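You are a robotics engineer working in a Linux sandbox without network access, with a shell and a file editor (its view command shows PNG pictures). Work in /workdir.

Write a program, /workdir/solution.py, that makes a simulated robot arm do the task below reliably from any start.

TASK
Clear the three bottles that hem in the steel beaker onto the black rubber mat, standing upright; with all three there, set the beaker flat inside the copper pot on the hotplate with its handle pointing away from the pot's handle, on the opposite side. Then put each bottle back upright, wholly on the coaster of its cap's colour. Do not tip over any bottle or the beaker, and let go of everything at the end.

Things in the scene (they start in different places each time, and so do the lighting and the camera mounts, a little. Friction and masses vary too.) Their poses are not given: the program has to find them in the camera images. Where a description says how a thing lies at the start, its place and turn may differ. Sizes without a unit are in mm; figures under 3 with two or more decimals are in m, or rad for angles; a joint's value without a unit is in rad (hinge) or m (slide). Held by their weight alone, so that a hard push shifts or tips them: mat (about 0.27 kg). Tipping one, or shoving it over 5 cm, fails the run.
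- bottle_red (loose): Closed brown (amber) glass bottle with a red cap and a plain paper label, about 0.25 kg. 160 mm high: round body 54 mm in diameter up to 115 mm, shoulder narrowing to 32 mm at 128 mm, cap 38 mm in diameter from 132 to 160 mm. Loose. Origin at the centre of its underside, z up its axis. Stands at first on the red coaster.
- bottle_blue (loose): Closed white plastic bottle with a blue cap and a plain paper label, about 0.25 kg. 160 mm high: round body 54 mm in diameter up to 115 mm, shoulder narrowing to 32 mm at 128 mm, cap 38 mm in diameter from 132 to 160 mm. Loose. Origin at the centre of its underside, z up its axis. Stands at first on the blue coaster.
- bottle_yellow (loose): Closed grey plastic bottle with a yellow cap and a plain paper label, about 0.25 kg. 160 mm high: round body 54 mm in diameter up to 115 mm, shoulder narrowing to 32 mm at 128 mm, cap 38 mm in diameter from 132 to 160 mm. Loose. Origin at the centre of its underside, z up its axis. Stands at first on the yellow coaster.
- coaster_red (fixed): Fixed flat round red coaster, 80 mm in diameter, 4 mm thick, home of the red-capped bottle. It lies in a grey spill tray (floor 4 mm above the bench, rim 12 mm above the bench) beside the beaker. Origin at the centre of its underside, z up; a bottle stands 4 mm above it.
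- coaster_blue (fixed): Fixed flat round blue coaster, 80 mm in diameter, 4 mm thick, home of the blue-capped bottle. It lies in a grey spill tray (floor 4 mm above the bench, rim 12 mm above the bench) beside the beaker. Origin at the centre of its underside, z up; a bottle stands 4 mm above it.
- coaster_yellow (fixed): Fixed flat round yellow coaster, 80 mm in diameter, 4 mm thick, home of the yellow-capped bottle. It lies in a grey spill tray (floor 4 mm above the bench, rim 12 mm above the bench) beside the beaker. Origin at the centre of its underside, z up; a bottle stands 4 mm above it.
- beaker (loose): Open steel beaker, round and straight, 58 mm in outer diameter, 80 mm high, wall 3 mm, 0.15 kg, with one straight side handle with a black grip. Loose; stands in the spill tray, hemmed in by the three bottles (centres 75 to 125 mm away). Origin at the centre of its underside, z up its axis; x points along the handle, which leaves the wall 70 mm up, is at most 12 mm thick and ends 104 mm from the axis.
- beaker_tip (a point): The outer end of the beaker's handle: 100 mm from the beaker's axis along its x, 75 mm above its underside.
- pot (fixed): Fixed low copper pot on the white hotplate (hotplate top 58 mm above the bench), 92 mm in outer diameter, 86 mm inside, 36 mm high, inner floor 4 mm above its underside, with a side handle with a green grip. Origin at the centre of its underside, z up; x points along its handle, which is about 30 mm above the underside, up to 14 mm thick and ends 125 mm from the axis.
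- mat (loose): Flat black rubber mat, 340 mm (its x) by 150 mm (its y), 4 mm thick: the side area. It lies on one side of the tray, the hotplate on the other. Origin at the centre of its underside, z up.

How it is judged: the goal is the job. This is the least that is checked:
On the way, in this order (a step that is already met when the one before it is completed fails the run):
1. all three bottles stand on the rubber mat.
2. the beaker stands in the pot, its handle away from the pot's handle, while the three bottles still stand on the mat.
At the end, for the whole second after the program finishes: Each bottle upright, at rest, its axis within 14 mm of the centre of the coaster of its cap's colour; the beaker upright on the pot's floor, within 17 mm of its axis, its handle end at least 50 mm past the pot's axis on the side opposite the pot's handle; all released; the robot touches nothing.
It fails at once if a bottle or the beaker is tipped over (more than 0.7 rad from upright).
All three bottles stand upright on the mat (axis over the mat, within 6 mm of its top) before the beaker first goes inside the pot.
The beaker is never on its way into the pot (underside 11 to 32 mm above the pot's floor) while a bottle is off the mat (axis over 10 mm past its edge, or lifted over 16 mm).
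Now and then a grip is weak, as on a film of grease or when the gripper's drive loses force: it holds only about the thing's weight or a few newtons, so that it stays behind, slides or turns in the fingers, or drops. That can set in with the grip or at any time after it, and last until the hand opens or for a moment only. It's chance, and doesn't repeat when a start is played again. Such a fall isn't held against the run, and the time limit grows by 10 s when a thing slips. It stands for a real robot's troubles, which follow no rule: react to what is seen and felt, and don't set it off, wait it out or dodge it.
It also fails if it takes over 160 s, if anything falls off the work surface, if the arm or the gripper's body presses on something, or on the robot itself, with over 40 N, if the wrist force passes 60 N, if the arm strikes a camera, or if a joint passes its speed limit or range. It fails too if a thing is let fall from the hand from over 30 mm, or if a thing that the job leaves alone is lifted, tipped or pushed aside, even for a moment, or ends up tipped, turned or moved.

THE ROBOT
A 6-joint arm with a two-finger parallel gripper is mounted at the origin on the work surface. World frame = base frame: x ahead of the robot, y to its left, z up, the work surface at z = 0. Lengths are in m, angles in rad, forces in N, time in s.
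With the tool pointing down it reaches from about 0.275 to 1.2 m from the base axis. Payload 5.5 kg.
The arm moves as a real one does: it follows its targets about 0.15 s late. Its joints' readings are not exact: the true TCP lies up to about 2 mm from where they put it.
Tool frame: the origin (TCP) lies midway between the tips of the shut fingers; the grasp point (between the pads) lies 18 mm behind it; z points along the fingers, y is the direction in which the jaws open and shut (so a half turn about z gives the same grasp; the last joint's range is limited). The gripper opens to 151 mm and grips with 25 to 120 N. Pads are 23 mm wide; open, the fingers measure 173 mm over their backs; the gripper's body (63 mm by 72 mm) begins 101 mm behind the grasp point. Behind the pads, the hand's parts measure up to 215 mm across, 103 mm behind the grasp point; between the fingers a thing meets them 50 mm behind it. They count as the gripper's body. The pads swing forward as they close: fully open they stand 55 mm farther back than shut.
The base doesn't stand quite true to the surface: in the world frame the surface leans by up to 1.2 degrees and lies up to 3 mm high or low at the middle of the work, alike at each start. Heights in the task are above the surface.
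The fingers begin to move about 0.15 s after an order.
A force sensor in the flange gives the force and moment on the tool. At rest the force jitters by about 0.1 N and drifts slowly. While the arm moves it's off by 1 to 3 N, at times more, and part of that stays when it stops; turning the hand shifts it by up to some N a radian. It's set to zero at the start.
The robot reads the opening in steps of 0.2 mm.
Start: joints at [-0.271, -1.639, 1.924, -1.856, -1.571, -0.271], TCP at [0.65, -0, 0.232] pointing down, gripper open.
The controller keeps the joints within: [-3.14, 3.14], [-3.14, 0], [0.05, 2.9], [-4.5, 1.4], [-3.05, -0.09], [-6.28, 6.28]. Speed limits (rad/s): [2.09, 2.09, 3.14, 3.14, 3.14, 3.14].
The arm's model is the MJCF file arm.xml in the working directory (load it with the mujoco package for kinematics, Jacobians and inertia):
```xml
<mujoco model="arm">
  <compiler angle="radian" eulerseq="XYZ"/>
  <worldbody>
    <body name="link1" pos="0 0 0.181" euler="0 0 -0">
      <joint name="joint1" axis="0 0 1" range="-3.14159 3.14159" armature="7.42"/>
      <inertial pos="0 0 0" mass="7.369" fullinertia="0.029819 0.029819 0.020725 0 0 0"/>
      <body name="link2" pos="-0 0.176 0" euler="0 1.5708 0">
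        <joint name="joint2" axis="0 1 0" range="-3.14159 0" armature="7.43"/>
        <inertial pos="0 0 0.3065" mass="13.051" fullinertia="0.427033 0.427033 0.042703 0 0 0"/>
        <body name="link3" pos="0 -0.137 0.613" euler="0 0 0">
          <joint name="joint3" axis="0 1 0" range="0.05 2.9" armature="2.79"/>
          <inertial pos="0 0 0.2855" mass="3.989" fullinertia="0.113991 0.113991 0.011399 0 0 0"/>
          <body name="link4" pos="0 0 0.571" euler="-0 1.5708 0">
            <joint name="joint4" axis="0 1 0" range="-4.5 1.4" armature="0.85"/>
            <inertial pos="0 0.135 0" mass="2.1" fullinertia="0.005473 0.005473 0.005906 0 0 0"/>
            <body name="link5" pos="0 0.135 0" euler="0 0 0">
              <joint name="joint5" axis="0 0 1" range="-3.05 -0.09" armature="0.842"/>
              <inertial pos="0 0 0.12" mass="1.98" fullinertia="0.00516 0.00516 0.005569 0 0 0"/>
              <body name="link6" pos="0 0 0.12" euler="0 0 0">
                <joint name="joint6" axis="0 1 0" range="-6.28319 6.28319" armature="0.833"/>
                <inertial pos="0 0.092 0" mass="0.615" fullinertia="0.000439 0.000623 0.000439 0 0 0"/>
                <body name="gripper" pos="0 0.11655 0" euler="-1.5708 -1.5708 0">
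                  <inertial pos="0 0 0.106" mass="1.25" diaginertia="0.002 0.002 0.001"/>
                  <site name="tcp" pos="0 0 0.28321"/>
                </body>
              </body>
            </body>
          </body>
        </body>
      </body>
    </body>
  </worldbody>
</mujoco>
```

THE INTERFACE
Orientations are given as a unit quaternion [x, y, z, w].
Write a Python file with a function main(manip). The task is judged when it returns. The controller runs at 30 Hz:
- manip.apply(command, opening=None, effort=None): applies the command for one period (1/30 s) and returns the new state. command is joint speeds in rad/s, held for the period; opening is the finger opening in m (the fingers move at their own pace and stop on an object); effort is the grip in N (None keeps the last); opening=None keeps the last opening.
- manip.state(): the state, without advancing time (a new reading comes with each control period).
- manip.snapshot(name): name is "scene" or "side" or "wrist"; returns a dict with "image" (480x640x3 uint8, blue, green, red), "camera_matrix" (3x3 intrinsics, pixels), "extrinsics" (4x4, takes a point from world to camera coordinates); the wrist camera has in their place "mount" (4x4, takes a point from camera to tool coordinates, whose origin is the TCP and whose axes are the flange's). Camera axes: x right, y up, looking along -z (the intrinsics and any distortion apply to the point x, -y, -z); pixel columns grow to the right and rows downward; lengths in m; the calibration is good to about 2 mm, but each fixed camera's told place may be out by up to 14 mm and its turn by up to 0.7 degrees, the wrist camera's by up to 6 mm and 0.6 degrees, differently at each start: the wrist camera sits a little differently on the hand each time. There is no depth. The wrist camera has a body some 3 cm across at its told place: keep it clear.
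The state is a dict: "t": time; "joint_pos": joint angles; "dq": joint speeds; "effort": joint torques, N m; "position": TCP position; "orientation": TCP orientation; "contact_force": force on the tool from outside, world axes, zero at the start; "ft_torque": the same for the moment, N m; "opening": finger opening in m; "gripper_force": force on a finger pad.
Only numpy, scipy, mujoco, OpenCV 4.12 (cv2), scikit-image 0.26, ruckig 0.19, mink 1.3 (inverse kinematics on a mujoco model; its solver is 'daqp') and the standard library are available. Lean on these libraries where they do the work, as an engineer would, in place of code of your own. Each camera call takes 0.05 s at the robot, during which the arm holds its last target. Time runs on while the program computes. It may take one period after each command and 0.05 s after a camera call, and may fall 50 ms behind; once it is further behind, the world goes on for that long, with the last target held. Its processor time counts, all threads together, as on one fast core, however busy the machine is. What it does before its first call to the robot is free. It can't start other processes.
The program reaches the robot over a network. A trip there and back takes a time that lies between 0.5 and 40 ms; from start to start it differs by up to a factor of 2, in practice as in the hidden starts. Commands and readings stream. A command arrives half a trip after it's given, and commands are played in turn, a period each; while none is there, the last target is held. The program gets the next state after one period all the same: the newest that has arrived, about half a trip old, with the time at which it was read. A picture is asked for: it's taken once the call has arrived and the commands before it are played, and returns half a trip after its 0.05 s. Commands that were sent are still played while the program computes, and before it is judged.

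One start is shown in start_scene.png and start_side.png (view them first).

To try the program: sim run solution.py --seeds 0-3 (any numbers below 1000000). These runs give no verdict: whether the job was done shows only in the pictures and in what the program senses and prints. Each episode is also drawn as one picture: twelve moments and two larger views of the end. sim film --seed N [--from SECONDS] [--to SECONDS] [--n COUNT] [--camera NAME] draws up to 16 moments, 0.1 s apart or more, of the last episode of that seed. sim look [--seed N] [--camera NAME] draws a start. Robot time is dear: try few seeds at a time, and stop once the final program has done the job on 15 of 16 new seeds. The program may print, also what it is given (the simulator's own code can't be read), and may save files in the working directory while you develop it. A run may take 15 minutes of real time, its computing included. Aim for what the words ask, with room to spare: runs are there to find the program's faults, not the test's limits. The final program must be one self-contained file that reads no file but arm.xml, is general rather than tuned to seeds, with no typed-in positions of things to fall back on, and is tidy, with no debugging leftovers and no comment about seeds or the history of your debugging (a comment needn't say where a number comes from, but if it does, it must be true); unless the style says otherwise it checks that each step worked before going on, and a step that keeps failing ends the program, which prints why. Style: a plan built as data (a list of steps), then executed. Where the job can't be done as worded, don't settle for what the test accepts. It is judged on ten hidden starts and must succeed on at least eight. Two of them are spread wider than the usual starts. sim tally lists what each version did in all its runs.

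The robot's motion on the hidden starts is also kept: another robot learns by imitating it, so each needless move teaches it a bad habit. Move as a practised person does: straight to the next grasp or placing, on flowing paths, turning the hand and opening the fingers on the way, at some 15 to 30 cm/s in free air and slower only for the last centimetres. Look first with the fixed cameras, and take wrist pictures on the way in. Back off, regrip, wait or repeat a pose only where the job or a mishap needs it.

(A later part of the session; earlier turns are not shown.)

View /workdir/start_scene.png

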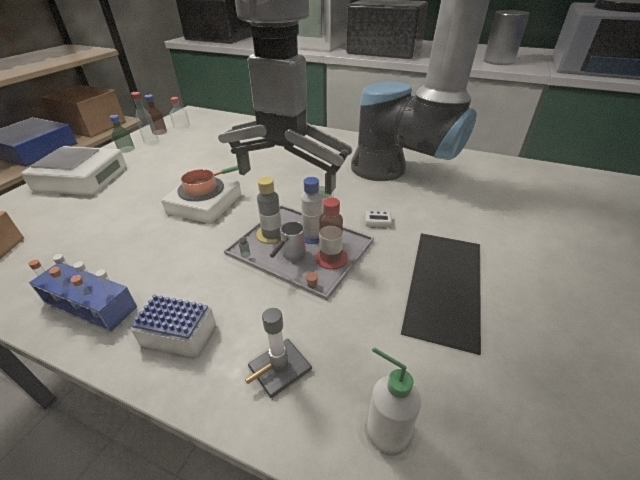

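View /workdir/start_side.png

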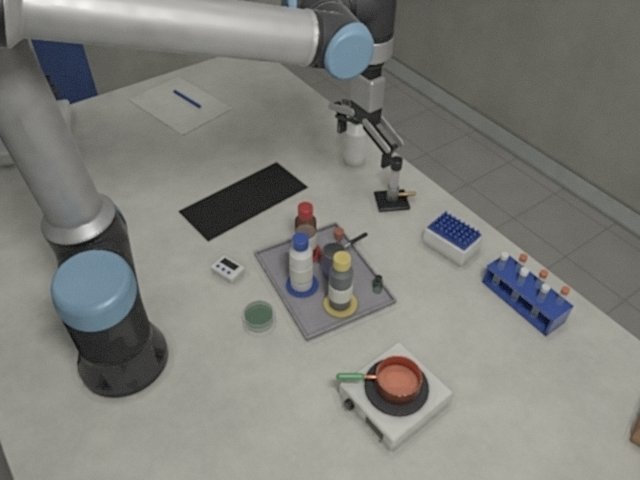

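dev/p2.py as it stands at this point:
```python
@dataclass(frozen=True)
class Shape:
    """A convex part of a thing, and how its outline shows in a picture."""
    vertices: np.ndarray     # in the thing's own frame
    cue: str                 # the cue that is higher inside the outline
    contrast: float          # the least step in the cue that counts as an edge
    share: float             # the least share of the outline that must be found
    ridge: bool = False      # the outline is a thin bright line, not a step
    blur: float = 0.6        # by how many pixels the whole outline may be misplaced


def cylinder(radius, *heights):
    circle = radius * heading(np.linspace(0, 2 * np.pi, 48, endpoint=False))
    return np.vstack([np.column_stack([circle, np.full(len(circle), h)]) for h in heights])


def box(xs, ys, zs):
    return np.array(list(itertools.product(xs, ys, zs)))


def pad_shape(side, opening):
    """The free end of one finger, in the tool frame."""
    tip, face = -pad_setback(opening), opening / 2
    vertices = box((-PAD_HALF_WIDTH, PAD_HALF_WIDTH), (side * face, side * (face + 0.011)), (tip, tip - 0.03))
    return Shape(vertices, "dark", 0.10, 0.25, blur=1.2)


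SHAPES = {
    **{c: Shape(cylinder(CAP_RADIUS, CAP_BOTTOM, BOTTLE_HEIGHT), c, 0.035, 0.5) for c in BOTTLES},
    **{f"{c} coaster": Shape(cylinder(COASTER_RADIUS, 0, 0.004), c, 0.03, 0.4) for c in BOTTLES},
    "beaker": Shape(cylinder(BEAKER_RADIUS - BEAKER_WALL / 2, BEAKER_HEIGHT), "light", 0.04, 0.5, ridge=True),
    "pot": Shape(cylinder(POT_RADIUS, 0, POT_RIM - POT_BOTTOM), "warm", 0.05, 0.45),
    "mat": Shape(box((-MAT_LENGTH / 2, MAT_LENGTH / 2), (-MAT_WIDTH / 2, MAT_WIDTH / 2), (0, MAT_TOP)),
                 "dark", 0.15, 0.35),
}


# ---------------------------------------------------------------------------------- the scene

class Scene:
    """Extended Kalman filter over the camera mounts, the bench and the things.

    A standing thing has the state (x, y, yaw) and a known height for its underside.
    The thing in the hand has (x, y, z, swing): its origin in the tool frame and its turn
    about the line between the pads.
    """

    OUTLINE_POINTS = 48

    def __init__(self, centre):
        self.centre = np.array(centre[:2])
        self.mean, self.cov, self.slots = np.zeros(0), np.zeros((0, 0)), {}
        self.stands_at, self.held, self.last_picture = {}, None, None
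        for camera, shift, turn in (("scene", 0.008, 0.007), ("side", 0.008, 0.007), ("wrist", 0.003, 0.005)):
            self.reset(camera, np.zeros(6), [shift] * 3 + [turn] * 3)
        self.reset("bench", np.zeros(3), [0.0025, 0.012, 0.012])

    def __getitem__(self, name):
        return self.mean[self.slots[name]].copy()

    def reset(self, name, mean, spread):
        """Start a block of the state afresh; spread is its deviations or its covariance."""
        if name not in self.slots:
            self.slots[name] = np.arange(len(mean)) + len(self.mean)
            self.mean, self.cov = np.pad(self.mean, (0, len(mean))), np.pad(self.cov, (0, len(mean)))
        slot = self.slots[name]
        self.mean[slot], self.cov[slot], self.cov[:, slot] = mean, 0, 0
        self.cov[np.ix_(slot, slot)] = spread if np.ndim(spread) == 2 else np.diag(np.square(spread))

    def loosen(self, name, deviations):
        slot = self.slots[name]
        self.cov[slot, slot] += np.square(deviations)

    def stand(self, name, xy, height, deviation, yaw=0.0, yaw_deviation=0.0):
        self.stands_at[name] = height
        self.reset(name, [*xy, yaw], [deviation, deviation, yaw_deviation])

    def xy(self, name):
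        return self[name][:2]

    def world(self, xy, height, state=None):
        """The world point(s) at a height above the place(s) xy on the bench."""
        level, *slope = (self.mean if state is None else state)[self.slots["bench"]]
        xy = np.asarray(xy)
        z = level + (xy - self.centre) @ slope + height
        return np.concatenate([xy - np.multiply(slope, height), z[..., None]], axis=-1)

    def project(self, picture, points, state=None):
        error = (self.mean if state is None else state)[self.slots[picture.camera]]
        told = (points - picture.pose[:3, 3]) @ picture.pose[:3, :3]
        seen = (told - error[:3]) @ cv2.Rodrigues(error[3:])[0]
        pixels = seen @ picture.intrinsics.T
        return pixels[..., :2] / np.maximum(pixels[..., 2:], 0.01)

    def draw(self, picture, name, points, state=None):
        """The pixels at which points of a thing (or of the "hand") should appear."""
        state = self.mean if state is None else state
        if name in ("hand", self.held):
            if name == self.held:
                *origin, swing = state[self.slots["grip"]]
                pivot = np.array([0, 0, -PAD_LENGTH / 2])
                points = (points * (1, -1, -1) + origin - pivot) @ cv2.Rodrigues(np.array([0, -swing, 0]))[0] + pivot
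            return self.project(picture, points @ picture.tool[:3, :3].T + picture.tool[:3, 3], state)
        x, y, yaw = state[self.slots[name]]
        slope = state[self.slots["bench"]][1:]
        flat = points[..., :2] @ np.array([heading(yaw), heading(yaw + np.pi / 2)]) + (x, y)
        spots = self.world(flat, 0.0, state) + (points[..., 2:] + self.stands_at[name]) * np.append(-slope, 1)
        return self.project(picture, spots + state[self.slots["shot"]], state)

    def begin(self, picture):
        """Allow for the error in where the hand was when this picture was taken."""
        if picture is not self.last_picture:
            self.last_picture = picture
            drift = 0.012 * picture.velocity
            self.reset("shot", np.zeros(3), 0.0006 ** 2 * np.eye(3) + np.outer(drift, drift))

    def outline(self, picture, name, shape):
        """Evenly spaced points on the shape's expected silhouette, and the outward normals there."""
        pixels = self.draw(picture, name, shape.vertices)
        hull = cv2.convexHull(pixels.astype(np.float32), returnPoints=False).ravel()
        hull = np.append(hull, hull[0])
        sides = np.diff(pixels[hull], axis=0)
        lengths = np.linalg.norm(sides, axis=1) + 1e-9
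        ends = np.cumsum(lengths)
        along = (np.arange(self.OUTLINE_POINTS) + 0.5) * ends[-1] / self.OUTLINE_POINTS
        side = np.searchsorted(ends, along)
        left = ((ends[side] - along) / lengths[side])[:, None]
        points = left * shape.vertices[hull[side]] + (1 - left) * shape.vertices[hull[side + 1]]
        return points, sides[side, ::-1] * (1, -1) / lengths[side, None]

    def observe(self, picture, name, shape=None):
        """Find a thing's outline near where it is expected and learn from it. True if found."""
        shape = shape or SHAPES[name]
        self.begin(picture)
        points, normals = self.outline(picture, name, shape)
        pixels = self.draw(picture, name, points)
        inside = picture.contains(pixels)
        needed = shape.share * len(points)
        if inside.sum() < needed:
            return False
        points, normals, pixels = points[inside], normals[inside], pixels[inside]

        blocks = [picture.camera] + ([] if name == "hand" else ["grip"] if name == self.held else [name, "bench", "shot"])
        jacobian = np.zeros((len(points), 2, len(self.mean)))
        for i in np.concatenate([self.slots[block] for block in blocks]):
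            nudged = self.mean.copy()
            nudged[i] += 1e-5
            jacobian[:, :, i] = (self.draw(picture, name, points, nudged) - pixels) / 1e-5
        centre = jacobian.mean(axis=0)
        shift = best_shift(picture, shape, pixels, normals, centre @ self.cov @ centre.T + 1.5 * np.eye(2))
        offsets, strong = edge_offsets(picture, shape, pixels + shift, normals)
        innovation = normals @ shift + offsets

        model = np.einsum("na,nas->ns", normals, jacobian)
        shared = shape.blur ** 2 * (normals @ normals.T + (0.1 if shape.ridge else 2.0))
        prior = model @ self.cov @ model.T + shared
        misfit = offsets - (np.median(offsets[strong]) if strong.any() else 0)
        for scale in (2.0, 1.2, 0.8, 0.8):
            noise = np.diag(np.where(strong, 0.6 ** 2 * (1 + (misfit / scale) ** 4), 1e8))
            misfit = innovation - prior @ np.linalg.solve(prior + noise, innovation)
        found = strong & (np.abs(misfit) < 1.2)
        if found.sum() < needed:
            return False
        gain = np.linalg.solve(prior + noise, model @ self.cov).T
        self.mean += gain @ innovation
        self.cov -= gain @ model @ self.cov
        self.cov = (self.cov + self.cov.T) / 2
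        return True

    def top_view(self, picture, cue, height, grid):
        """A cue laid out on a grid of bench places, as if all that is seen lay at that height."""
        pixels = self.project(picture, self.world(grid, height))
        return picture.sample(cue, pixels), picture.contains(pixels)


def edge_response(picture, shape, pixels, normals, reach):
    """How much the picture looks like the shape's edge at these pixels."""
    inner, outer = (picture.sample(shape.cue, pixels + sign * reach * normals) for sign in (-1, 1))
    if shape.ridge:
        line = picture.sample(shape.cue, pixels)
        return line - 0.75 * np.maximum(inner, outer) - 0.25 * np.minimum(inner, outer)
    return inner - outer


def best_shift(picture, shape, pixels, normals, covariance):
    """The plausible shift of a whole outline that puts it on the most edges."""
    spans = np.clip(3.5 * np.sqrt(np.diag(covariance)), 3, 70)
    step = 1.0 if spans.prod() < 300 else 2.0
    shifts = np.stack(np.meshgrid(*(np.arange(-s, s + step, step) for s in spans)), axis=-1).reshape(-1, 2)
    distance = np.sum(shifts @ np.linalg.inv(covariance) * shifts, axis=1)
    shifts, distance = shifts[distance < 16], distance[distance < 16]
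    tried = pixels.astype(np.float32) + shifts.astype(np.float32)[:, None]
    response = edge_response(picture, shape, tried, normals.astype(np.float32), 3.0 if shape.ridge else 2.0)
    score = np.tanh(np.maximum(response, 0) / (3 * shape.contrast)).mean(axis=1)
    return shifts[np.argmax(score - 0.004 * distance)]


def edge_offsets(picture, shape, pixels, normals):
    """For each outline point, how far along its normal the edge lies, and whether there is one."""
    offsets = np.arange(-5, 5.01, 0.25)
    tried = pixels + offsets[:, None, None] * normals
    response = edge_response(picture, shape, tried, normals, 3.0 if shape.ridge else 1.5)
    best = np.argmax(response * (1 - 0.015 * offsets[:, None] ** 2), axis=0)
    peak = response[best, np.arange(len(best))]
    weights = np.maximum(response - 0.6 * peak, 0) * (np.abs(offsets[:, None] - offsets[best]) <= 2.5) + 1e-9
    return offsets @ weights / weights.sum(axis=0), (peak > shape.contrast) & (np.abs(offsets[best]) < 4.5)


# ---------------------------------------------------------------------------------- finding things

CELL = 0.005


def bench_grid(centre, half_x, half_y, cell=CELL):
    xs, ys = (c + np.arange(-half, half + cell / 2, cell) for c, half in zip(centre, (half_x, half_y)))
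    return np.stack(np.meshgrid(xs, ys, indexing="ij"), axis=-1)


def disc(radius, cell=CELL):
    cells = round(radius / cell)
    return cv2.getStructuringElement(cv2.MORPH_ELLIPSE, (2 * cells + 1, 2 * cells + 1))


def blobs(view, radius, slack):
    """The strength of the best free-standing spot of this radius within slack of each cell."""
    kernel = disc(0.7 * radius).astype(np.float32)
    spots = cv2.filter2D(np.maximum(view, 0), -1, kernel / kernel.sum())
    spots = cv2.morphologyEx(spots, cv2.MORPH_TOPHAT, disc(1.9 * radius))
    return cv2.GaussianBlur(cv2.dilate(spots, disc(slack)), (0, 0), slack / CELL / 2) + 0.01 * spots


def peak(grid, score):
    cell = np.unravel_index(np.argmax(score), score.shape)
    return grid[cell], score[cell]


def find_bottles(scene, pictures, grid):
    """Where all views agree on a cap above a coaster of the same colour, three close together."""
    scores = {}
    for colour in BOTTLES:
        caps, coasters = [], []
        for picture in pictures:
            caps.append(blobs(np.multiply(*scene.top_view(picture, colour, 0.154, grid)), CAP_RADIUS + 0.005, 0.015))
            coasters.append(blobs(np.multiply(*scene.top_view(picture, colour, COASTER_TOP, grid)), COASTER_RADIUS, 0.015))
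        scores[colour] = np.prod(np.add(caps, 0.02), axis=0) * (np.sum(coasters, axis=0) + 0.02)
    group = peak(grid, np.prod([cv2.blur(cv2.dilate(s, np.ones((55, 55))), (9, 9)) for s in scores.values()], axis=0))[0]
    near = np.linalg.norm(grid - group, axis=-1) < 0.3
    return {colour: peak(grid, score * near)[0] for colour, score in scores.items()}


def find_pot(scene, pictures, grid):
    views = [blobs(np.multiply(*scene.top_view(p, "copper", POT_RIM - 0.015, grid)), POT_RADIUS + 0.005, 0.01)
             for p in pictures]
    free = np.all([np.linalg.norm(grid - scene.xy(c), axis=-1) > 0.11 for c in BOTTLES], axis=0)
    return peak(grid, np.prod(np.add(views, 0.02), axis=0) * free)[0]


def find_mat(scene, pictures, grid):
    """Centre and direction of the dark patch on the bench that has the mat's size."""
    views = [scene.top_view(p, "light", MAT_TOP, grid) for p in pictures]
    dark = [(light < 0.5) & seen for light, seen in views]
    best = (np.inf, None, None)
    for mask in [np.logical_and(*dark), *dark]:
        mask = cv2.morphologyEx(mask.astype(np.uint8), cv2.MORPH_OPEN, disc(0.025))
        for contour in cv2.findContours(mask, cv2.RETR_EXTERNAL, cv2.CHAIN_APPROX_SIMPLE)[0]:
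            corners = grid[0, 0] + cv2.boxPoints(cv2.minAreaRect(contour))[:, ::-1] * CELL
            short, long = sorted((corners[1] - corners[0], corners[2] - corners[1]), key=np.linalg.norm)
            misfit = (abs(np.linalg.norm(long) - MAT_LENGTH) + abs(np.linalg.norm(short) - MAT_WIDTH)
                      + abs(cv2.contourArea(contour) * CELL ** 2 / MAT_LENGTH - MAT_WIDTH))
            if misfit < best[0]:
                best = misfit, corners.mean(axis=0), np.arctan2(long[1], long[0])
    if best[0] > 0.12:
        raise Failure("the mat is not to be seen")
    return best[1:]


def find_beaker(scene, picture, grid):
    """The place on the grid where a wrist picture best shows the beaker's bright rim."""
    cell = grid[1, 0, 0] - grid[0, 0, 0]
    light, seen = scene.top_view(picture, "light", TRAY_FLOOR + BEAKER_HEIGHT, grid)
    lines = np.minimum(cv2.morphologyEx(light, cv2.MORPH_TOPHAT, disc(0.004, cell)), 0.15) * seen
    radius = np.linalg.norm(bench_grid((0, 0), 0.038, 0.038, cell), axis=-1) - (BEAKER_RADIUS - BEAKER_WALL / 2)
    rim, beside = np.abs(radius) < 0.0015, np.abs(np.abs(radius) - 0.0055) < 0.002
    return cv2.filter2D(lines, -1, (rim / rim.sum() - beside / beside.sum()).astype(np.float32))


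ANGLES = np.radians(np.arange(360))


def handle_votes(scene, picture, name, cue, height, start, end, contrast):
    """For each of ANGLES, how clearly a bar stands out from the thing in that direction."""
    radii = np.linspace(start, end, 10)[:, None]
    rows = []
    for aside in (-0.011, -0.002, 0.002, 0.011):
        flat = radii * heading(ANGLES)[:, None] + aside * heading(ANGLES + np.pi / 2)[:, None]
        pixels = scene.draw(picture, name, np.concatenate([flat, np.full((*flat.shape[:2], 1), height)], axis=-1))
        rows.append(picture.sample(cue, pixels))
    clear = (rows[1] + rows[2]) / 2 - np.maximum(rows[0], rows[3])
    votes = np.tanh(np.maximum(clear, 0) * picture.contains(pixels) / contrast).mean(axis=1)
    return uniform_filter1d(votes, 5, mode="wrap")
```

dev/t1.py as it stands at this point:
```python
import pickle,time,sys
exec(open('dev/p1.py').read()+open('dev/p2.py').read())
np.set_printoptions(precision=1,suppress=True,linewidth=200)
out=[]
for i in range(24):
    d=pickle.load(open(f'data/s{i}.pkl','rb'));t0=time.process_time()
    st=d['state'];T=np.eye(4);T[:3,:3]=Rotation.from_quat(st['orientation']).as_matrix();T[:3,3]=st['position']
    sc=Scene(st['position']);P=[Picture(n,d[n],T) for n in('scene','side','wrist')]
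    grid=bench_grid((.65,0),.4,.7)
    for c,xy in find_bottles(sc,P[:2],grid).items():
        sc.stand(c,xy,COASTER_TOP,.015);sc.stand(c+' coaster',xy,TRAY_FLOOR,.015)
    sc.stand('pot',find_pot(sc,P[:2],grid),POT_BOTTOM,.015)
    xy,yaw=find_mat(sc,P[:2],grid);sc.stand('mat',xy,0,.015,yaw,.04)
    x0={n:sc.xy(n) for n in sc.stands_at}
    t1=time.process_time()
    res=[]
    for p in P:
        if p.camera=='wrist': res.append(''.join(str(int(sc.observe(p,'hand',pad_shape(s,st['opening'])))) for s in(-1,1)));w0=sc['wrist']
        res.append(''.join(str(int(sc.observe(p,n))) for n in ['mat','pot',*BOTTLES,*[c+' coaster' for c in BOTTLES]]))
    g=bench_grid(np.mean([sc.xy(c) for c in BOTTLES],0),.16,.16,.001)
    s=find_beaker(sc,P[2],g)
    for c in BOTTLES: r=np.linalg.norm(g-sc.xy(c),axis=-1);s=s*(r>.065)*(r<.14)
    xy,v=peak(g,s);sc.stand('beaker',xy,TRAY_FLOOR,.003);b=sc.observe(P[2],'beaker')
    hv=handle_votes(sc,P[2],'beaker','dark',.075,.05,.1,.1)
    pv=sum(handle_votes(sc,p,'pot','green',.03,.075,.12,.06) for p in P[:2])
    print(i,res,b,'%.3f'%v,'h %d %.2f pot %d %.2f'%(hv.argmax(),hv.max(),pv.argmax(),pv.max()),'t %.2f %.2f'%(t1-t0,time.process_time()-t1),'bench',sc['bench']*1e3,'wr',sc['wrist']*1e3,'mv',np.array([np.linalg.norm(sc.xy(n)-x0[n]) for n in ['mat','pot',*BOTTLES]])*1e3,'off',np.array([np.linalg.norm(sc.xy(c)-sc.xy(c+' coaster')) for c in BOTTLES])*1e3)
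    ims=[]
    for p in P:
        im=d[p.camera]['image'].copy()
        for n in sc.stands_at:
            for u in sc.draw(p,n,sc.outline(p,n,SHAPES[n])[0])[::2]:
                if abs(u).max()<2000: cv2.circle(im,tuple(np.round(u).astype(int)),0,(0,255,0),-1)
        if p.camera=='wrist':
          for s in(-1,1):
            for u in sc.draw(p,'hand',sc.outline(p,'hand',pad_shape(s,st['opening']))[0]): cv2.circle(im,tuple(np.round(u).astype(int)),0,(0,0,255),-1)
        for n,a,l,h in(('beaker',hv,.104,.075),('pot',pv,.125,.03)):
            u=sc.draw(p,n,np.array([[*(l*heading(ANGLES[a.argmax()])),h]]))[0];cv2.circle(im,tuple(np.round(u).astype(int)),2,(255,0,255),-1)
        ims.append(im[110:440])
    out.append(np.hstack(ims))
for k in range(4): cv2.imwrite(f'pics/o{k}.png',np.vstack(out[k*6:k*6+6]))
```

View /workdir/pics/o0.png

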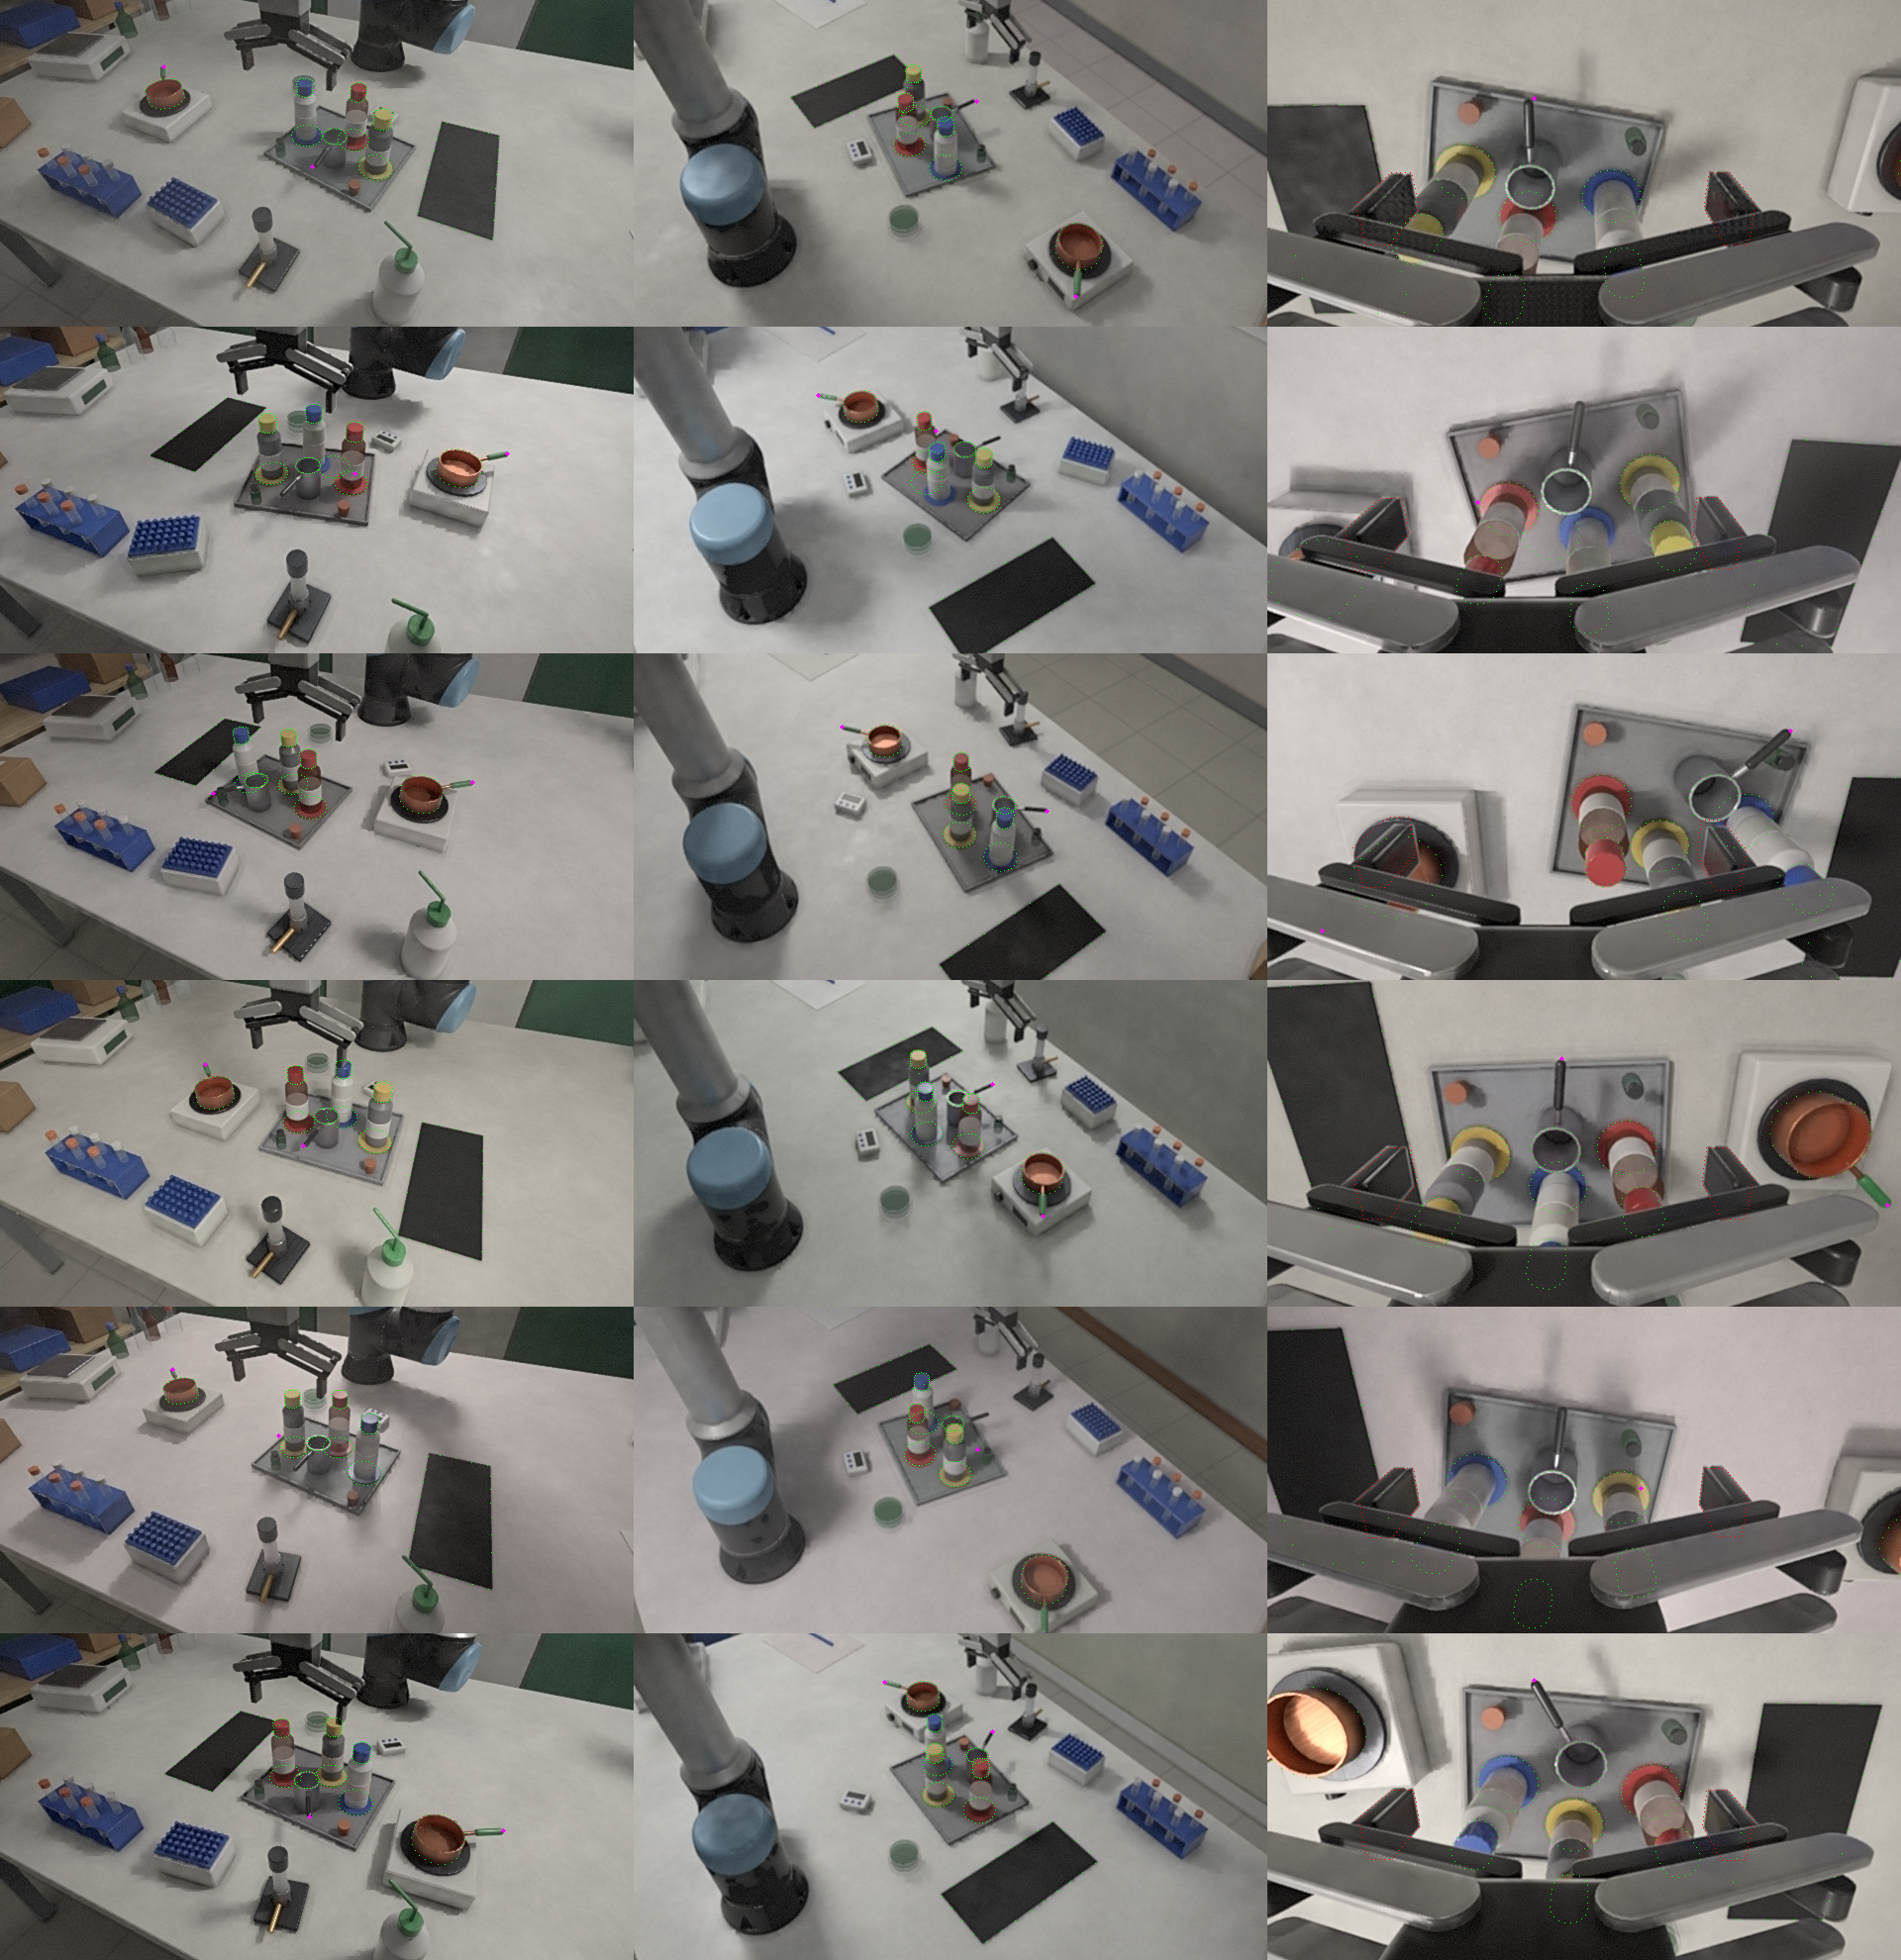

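```bash
cd /workdir; python - <<'E'
s=open('dev/p2.py').read()
a=s.index('    def draw(self');b=s.index('    def begin(self')
s=s[:a]+'''    def in_hand(self, points, state=None):
        """Points of the held thing in the tool frame."""
        *origin, swing = (self.mean if state is None else state)[self.slots["grip"]]
        pivot = np.array([0, 0, -PAD_LENGTH / 2])
        return (points * (1, -1, -1) + origin - pivot) @ cv2.Rodrigues(np.array([0, -swing, 0]))[0] + pivot

    def locate(self, picture, name, points, state=None):
        """Points of a thing (or of the "hand") in the world, at the time of a picture."""
        state = self.mean if state is None else state
        if name in ("hand", self.held):
            points = points if name == "hand" else self.in_hand(points, state)
            return points @ picture.tool[:3, :3].T + picture.tool[:3, 3]
        x, y, yaw = state[self.slots[name]]
        slope = state[self.slots["bench"]][1:]
        flat = points[..., :2] @ np.array([heading(yaw), heading(yaw + np.pi / 2)]) + (x, y)
        spots = self.world(flat, 0.0, state) + (points[..., 2:] + self.stands_at[name]) * np.append(-slope, 1)
        return spots + state[self.slots["shot"]]

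    def draw(self, picture, name, points, state=None):
        """The pixels at which points of a thing should appear."""
        return self.project(picture, self.locate(picture, name, points, state), state)

    def hidden(self, picture, name, points):
        """Which points of a thing lie behind a bottle or the beaker."""
        spots, eye = self.locate(picture, name, points), picture.pose[:3, 3]
        hidden = np.zeros(len(spots), bool)
        for other in (*BOTTLES, "beaker"):
            if other == name or other not in self.stands_at:
                continue
            height = BEAKER_HEIGHT if other == "beaker" else BOTTLE_HEIGHT - 0.012
            axis = self.locate(picture, other, np.outer(np.linspace(0, height, 16), (0, 0, 1)))
            share = (axis[:, 2, None] - spots[:, 2]) / (eye[2] - spots[:, 2])
            ray = spots[:, :2] + share[..., None] * (eye[:2] - spots[:, :2])
            hidden |= np.any((np.linalg.norm(ray - axis[:, None, :2], axis=-1) < BEAKER_RADIUS) & (share > 0), axis=0)
        return hidden

'''+s[b:]
s=s.replace("inside = picture.contains(pixels)\n","inside = picture.contains(pixels)\n        if name not in (\"hand\", self.held):\n            inside &= ~self.hidden(picture, name, points)\n")
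s=s.replace('''    def xy(self, name):''','''    def stand_on(self, name, other, height, deviation):
        """Enter a thing that is within a deviation of another, and as uncertain as that one."""
        self.stand(name, self.xy(other), height, 0.0)
        slot, source = self.slots[name][:2], self.slots[other][:2]
        self.cov[slot] = self.cov[source]
        self.cov[:, slot] = self.cov[:, source]
        self.loosen(name, [deviation, deviation, 0])

    def xy(self, name):''')
a=s.index('def handle_votes')
s=s[:a]+'''def handle_votes(scene, picture, name, cue, height, start, end, contrast):
    """For each of ANGLES, how clearly a bar with two edges stands out from the thing that way."""
    along = np.linspace(start, end, 9)[:, None] * heading(ANGLES)[:, None]
    aside = np.array([-0.009, -0.004, -0.002, 0.002, 0.004, 0.009])[:, None, None, None]
    flat = along + aside * heading(ANGLES + np.pi / 2)[:, None]
    pixels = scene.draw(picture, name, np.concatenate([flat, np.full((*flat.shape[:-1], 1), height)], axis=-1))
    rows = picture.sample(cue, pixels)
    clear = np.minimum(rows[1:3].max(axis=0) - rows[0], rows[3:5].max(axis=0) - rows[5])
    votes = np.tanh(np.maximum(clear, 0) * picture.contains(pixels[2]) / contrast).mean(axis=1)
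    return uniform_filter1d(votes, 3, mode="wrap")
'''
open('dev/p2.py','w').write(s)
s=open('dev/t1.py').read()
s=s.replace(";sc.stand(c+' coaster',xy,TRAY_FLOOR,.015)",";sc.stand_on(c+' coaster',c,TRAY_FLOOR,.003)")
s=s.replace("    for p in P:\n        if p.camera=='wrist': res","    for p in P[1::-1]+P[2:]:\n        if p.camera=='wrist': res")
s=s.replace(".05,.1,.1)",".05,.098,.25);h2=handle_votes(sc,P[0],'beaker','dark',.075,.05,.098,.25);print('   ',h2.argmax(),round(h2.max(),2),'second %.2f'%np.roll(hv,-hv.argmax())[12:-12].max(), 'pot',sc.xy('pot')*1e3,'mat',sc['mat']*1e3,'bk',sc.xy('beaker')*1e3)")
open('dev/t1.py','w').write(s)
E
OMP_NUM_THREADS=1 python dev/t1.py
```

```text
    353 0.14 second 0.29 pot [ 554.  -432.4] mat [442.5 346.3  11.2] bk [537.4  51.6]
0 ['11111110', '11111011', '11', '10000111'] True 0.138 h 359 0.29 pot 224 1.59 t 0.13 0.08 bench [ -2.2 -19.    1.2] wr [-1.4 -4.2  1.1 -0.9 -1.2  1.9] mv [17.6  9.3 16.7 15.8 11.8] off [2.1 2.4 0.4]
    332 0.19 second 0.25 pot [441.2 316.4] mat [ 426.5 -352.6 3073.3] bk [564.9   3.9]
1 ['11111011', '11111101', '11', '10001111'] True 0.141 h 285 0.29 pot 127 1.06 t 0.11 0.08 bench [ -3.8 -11.9   2.1] wr [ 3.6 -2.6  0.   4.   1.3  3.6] mv [24.5 19.9  4.3  0.7 14.2] off [1.  0.7 2.9]
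    245 0.18 second 0.32 pot [479.2 215.7] mat [ 416.2 -439.7   -9.3] bk [ 588.2 -156.4]
2 ['11111011', '11111101', '11', '10100101'] True 0.130 h 316 0.61 pot 125 0.99 t 0.11 0.07 bench [ -2.6 -11.5   4. ] wr [ 1.9  0.1 -1.6  4.  -4.8 -7.5] mv [23.7 22.7 27.5 24.1 23.6] off [1.5 0.8 3.4]
    356 0.46 second 0.29 pot [ 572.4 -277.6] mat [563.5 308.   53. ] bk [556.4  20.9]
3 ['11111110', '11111111', '11', '11000111'] True 0.100 h 355 0.90 pot 227 1.62 t 0.11 0.07 bench [ -2.9 -14.5  -3.4] wr [-0.8 -0.8  0.9  2.6  0.4  1.3] mv [ 8.   3.5  8.2 14.4  8.2] off [2.1 0.4 2.4]
    354 0.44 second 0.42 pot [ 447.1 -444.4] mat [539.8 352.3  33.3] bk [531.   24.8]
4 ['11111101', '11111111', '11', '10000111'] True 0.140 h 272 0.44 pot 230 1.46 t 0.11 0.07 bench [ -3.4 -16.5  -2.5] wr [-0.6  0.5 -3.1 -3.6  1.6  2. ] mv [10.5  5.3 13.4  6.9 14.6] off [1.5 0.4 2.8]
    27 0.37 second 0.22 pot [629.9 284.2] mat [ 479.7 -311.9 3134. ] bk [595.7  -7.2]
5 ['11111101', '11111111', '11', '10010111'] True 0.090 h 26 0.64 pot 118 1.05 t 0.11 0.07 bench [ -3.6 -16.    3.3] wr [-1.7  3.5 -0.9 -1.9  0.5 -2.5] mv [9.7 4.2 4.7 8.2 7. ] off [1.6 1.7 1.6]
    356 0.49 second 0.26 pot [561.2 408.3] mat [ 537.5 -344.4 3119.7] bk [537.6  60.3]
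6 ['11111101', '11111110', '11', '10000111'] True 0.128 h 354 0.59 pot 224 1.32 t 0.11 0.07 bench [ -2.6 -12.2   0.9] wr [-1.7 -1.5  3.9  3.1  0.8  5.4] mv [13.8 20.   3.  16.   6.6] off [2.5 1.5 1.1]
    355 0.67 second 0.32 pot [532.5 350.5] mat [ 515.4 -423.  3090.6] bk [510.9 -37.9]
7 ['11111101', '11111011', '11', '10000011'] True 0.105 h 354 0.77 pot 187 1.29 t 0.11 0.07 bench [ -3.6 -16.3   0.1] wr [ 1.2 -2.4  2.7  0.2 -0.7  3.6] mv [15.6  2.5 13.7 10.8 11.3] off [0.5 2.2 2. ]
    6 0.53 second 0.32 pot [ 538.2 -384.1] mat [ 458.   321.3 3070.9] bk [527.5 -41. ]
8 ['11111110', '11111011', '11', '10000111'] True 0.137 h 4 0.42 pot 167 0.98 t 0.11 0.07 bench [ -4.  -17.2  -8.4] wr [ 1.5 -3.1  1.2  2.7 -0.7 -1.4] mv [20.9 12.5 11.1 18.1  5.6] off [1.9 0.8 1.9]
    149 0.17 second 0.15 pot [568.1 378.3] mat [ 400.5 -267.   -43.7] bk [600.8  25.2]
9 ['11111101', '11111110', '11', '10111111'] True 0.129 h 345 0.66 pot 186 1.35 t 0.11 0.07 bench [ -4.8 -11.7   3.3] wr [-2.  -1.4  1.  -0.9 -2.8 -0.6] mv [28.6 13.5 11.4 16.9 17.2] off [3.2 1.7 3.8]
    338 0.21 second 0.31 pot [421.1 364.5] mat [ 417.3 -383.9   52.9] bk [620.8 -28.1]
10 ['11111011', '11111110', '11', '10111111'] True 0.128 h 334 0.62 pot 197 1.15 t 0.10 0.07 bench [ -5.3 -13.4   4.4] wr [ 3.  -3.4 -2.3  2.7  1.7  3.5] mv [16.  10.5 16.9 17.2 18.2] off [2.9 1.9 3.2]
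    341 0.66 second 0.29 pot [ 563.5 -438.5] mat [ 437.5  414.5 3097.2] bk [531.8 -61.4]
11 ['11111011', '11111101', '11', '00100111'] True 0.133 h 340 0.34 pot 252 1.48 t 0.11 0.07 bench [ -4.7 -19.5  -5.1] wr [-1.8 -5.2 -1.7 -0.4 -2.5 -1.3] mv [15.8 14.2 11.7  0.7  4.3] off [1.  2.6 2.4]
    339 0.87 second 0.30 pot [555.4 398.9] mat [ 471.9 -396.8   17.3] bk [607.4 -63.2]
12 ['11111101', '11111011', '11', '10010111'] True 0.136 h 339 0.86 pot 190 1.46 t 0.11 0.07 bench [ -4.6 -10.6  -2.6] wr [-0.7  0.5  3.7  3.7  6.1 -0. ] mv [16.3  5.5  8.9 15.5  6.4] off [0.6 1.8 3.2]
    66 0.41 second 0.26 pot [ 478.3 -222.8] mat [511.2 339.9  22.1] bk [538.   27.1]
13 ['11111110', '11111111', '11', '10000111'] True 0.117 h 69 0.66 pot 181 1.32 t 0.11 0.07 bench [ -3.7 -12.8  -7.7] wr [-3.  -2.   3.2 -2.2 -2.8  2.3] mv [ 2.9  8.7 12.7  8.4  5.5] off [0.4 1.1 1.4]
    345 0.7 second 0.34 pot [440.5 326.6] mat [ 475.7 -423.1   40.7] bk [ 603.2 -104.1]
14 ['11111011', '11111101', '11', '00111111'] True 0.077 h 344 0.84 pot 212 1.24 t 0.11 0.07 bench [ -5.1 -11.9   2.1] wr [-1.2 -3.2  0.4  3.5 -0.1  0.6] mv [ 5.4  9.7  4.1 11.5  7.6] off [0.6 3.9 0.6]
    5 0.81 second 0.40 pot [ 374.3 -358.7] mat [ 456.8  363.4 3110.9] bk [542.3 -26.6]
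15 ['11111110', '11111011', '11', '11001111'] True 0.124 h 5 0.73 pot 162 0.86 t 0.11 0.07 bench [ -2.7 -17.1  -2.1] wr [ 4.8 -0.5  2.6  3.9  5.6  5.1] mv [4.5 8.8 7.6 4.2 6.5] off [1.5 1.7 2.2]
    2 0.84 second 0.10 pot [510.4 228.4] mat [ 569.7 -377.    20.2] bk [ 530.2 -112. ]
16 ['11111101', '11111011', '11', '10000111'] True 0.124 h 1 0.75 pot 123 1.09 t 0.11 0.07 bench [ -3.9 -11.2   1. ] wr [ 1.1 -5.   5.2  5.1  1.9  1.9] mv [ 8.7  8.   9.6 22.3 14. ] off [2.5 0.8 0.5]
    293 0.42 second 0.19 pot [ 524.8 -335. ] mat [476.1 301.8  -7.6] bk [623.  -11.7]
17 ['11111011', '11111111', '11', '10100111'] True 0.086 h 291 0.71 pot 203 1.63 t 0.11 0.07 bench [ -2.  -15.4  -6.8] wr [-1.8 -1.   0.4  0.7  0.6  0.7] mv [ 4.3 14.  10.7  5.5  7.1] off [3.4 2.  0.5]
    354 0.43 second 0.22 pot [379.1 348.4] mat [ 610.1 -228.9   31.1] bk [616.1 110.1]
18 ['11111101', '11111011', '11', '10111111'] True 0.109 h 353 0.68 pot 116 1.07 t 0.11 0.07 bench [  0.2 -10.5   2.9] wr [ 5.6 -6.6 -4.9  4.4 -3.6 -0.1] mv [25.2 19.8 18.6 18.7 22.6] off [3.4 1.1 2.8]
    359 0.73 second 0.36 pot [595.2 391.3] mat [ 504.  -442.8   -9.5] bk [530.8  35.9]
19 ['11111101', '11111011', '11', '10010111'] True 0.104 h 357 0.51 pot 121 1.05 t 0.11 0.07 bench [ -3.9 -12.9  -0.2] wr [ 2.3 -2.7  0.  -4.   2.9 -4.7] mv [6.7 6.3 8.5 0.4 5.8] off [1.  2.5 3. ]
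    332 0.65 second 0.22 pot [ 471.9 -348.5] mat [ 517.4  369.7 3100. ] bk [552.2  54.4]
20 ['11111101', '11111110', '11', '00000111'] True 0.128 h 330 0.23 pot 240 1.57 t 0.11 0.07 bench [ -1.9 -12.7  -4.3] wr [-0.7 -1.7  2.6  0.6  2.7  3.2] mv [ 7.5 15.6  7.2  5.7  6.8] off [2.8 2.2 2.2]
    306 0.49 second 0.39 pot [576.9 381.9] mat [ 401.6 -283.8 3062.2] bk [546.5  66.1]
21 ['11111101', '11111111', '11', '10000111'] True 0.097 h 306 0.83 pot 114 1.18 t 0.11 0.07 bench [ -2.7 -13.2   1.2] wr [ 0.6 -0.3  1.9 -4.1 -2.9  4. ] mv [ 6.1 13.8  7.1  8.5 11.5] off [2.3 0.5 3. ]
    7 0.58 second 0.22 pot [598.5 239.8] mat [ 456.9 -430.8    7.2] bk [613.7 -65.2]
22 ['11111011', '11111110', '11', '11110111'] True 0.113 h 7 0.85 pot 146 1.16 t 0.11 0.07 bench [ -5.8 -15.6   1.8] wr [-0.6 -2.8 -1.1 -3.1 -3.1  6.1] mv [17.8  1.5 13.7  9.9 12.5] off [2.3 2.6 1.5]
    5 0.62 second 0.34 pot [523.8 406.8] mat [ 587.3 -347.5 3135.9] bk [523.2 118.5]
23 ['11111101', '11111111', '11', '10000111'] True 0.085 h 5 0.86 pot 126 1.16 t 0.11 0.07 bench [ -4.3 -14.2   2.3] wr [-1.1 -3.1  4.4  3.  -0.5 -3.2] mv [18.1 12.   8.6  4.1  6.4] off [1.3 1.3 1.2]
```

```bash
cd /workdir; cat >> dev/t1.py <<'E'
E
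python - <<'E'
s=open('/workdir/dev/t1.py').read()
s=s.replace("    ims=[]\n","""    ims=[]
    gg=bench_grid(sc.xy('beaker'),.12,.12,.0008)
    tv=[np.clip(sc.top_view(p,'light',.079,gg)[0][::-1,::-1]*230,0,255).astype(np.uint8) for p in (P[2],)]
    TV.append(tv[0])
""").replace("out=[]","out=[];TV=[]")+"cv2.imwrite('pics/z.png',np.vstack([np.hstack(TV[i:i+6]) for i in range(0,24,6)]))\n"
open('/workdir/dev/t1.py','w').write(s)
E
python dev/t1.py >/dev/null
```

View /workdir/pics/z.png

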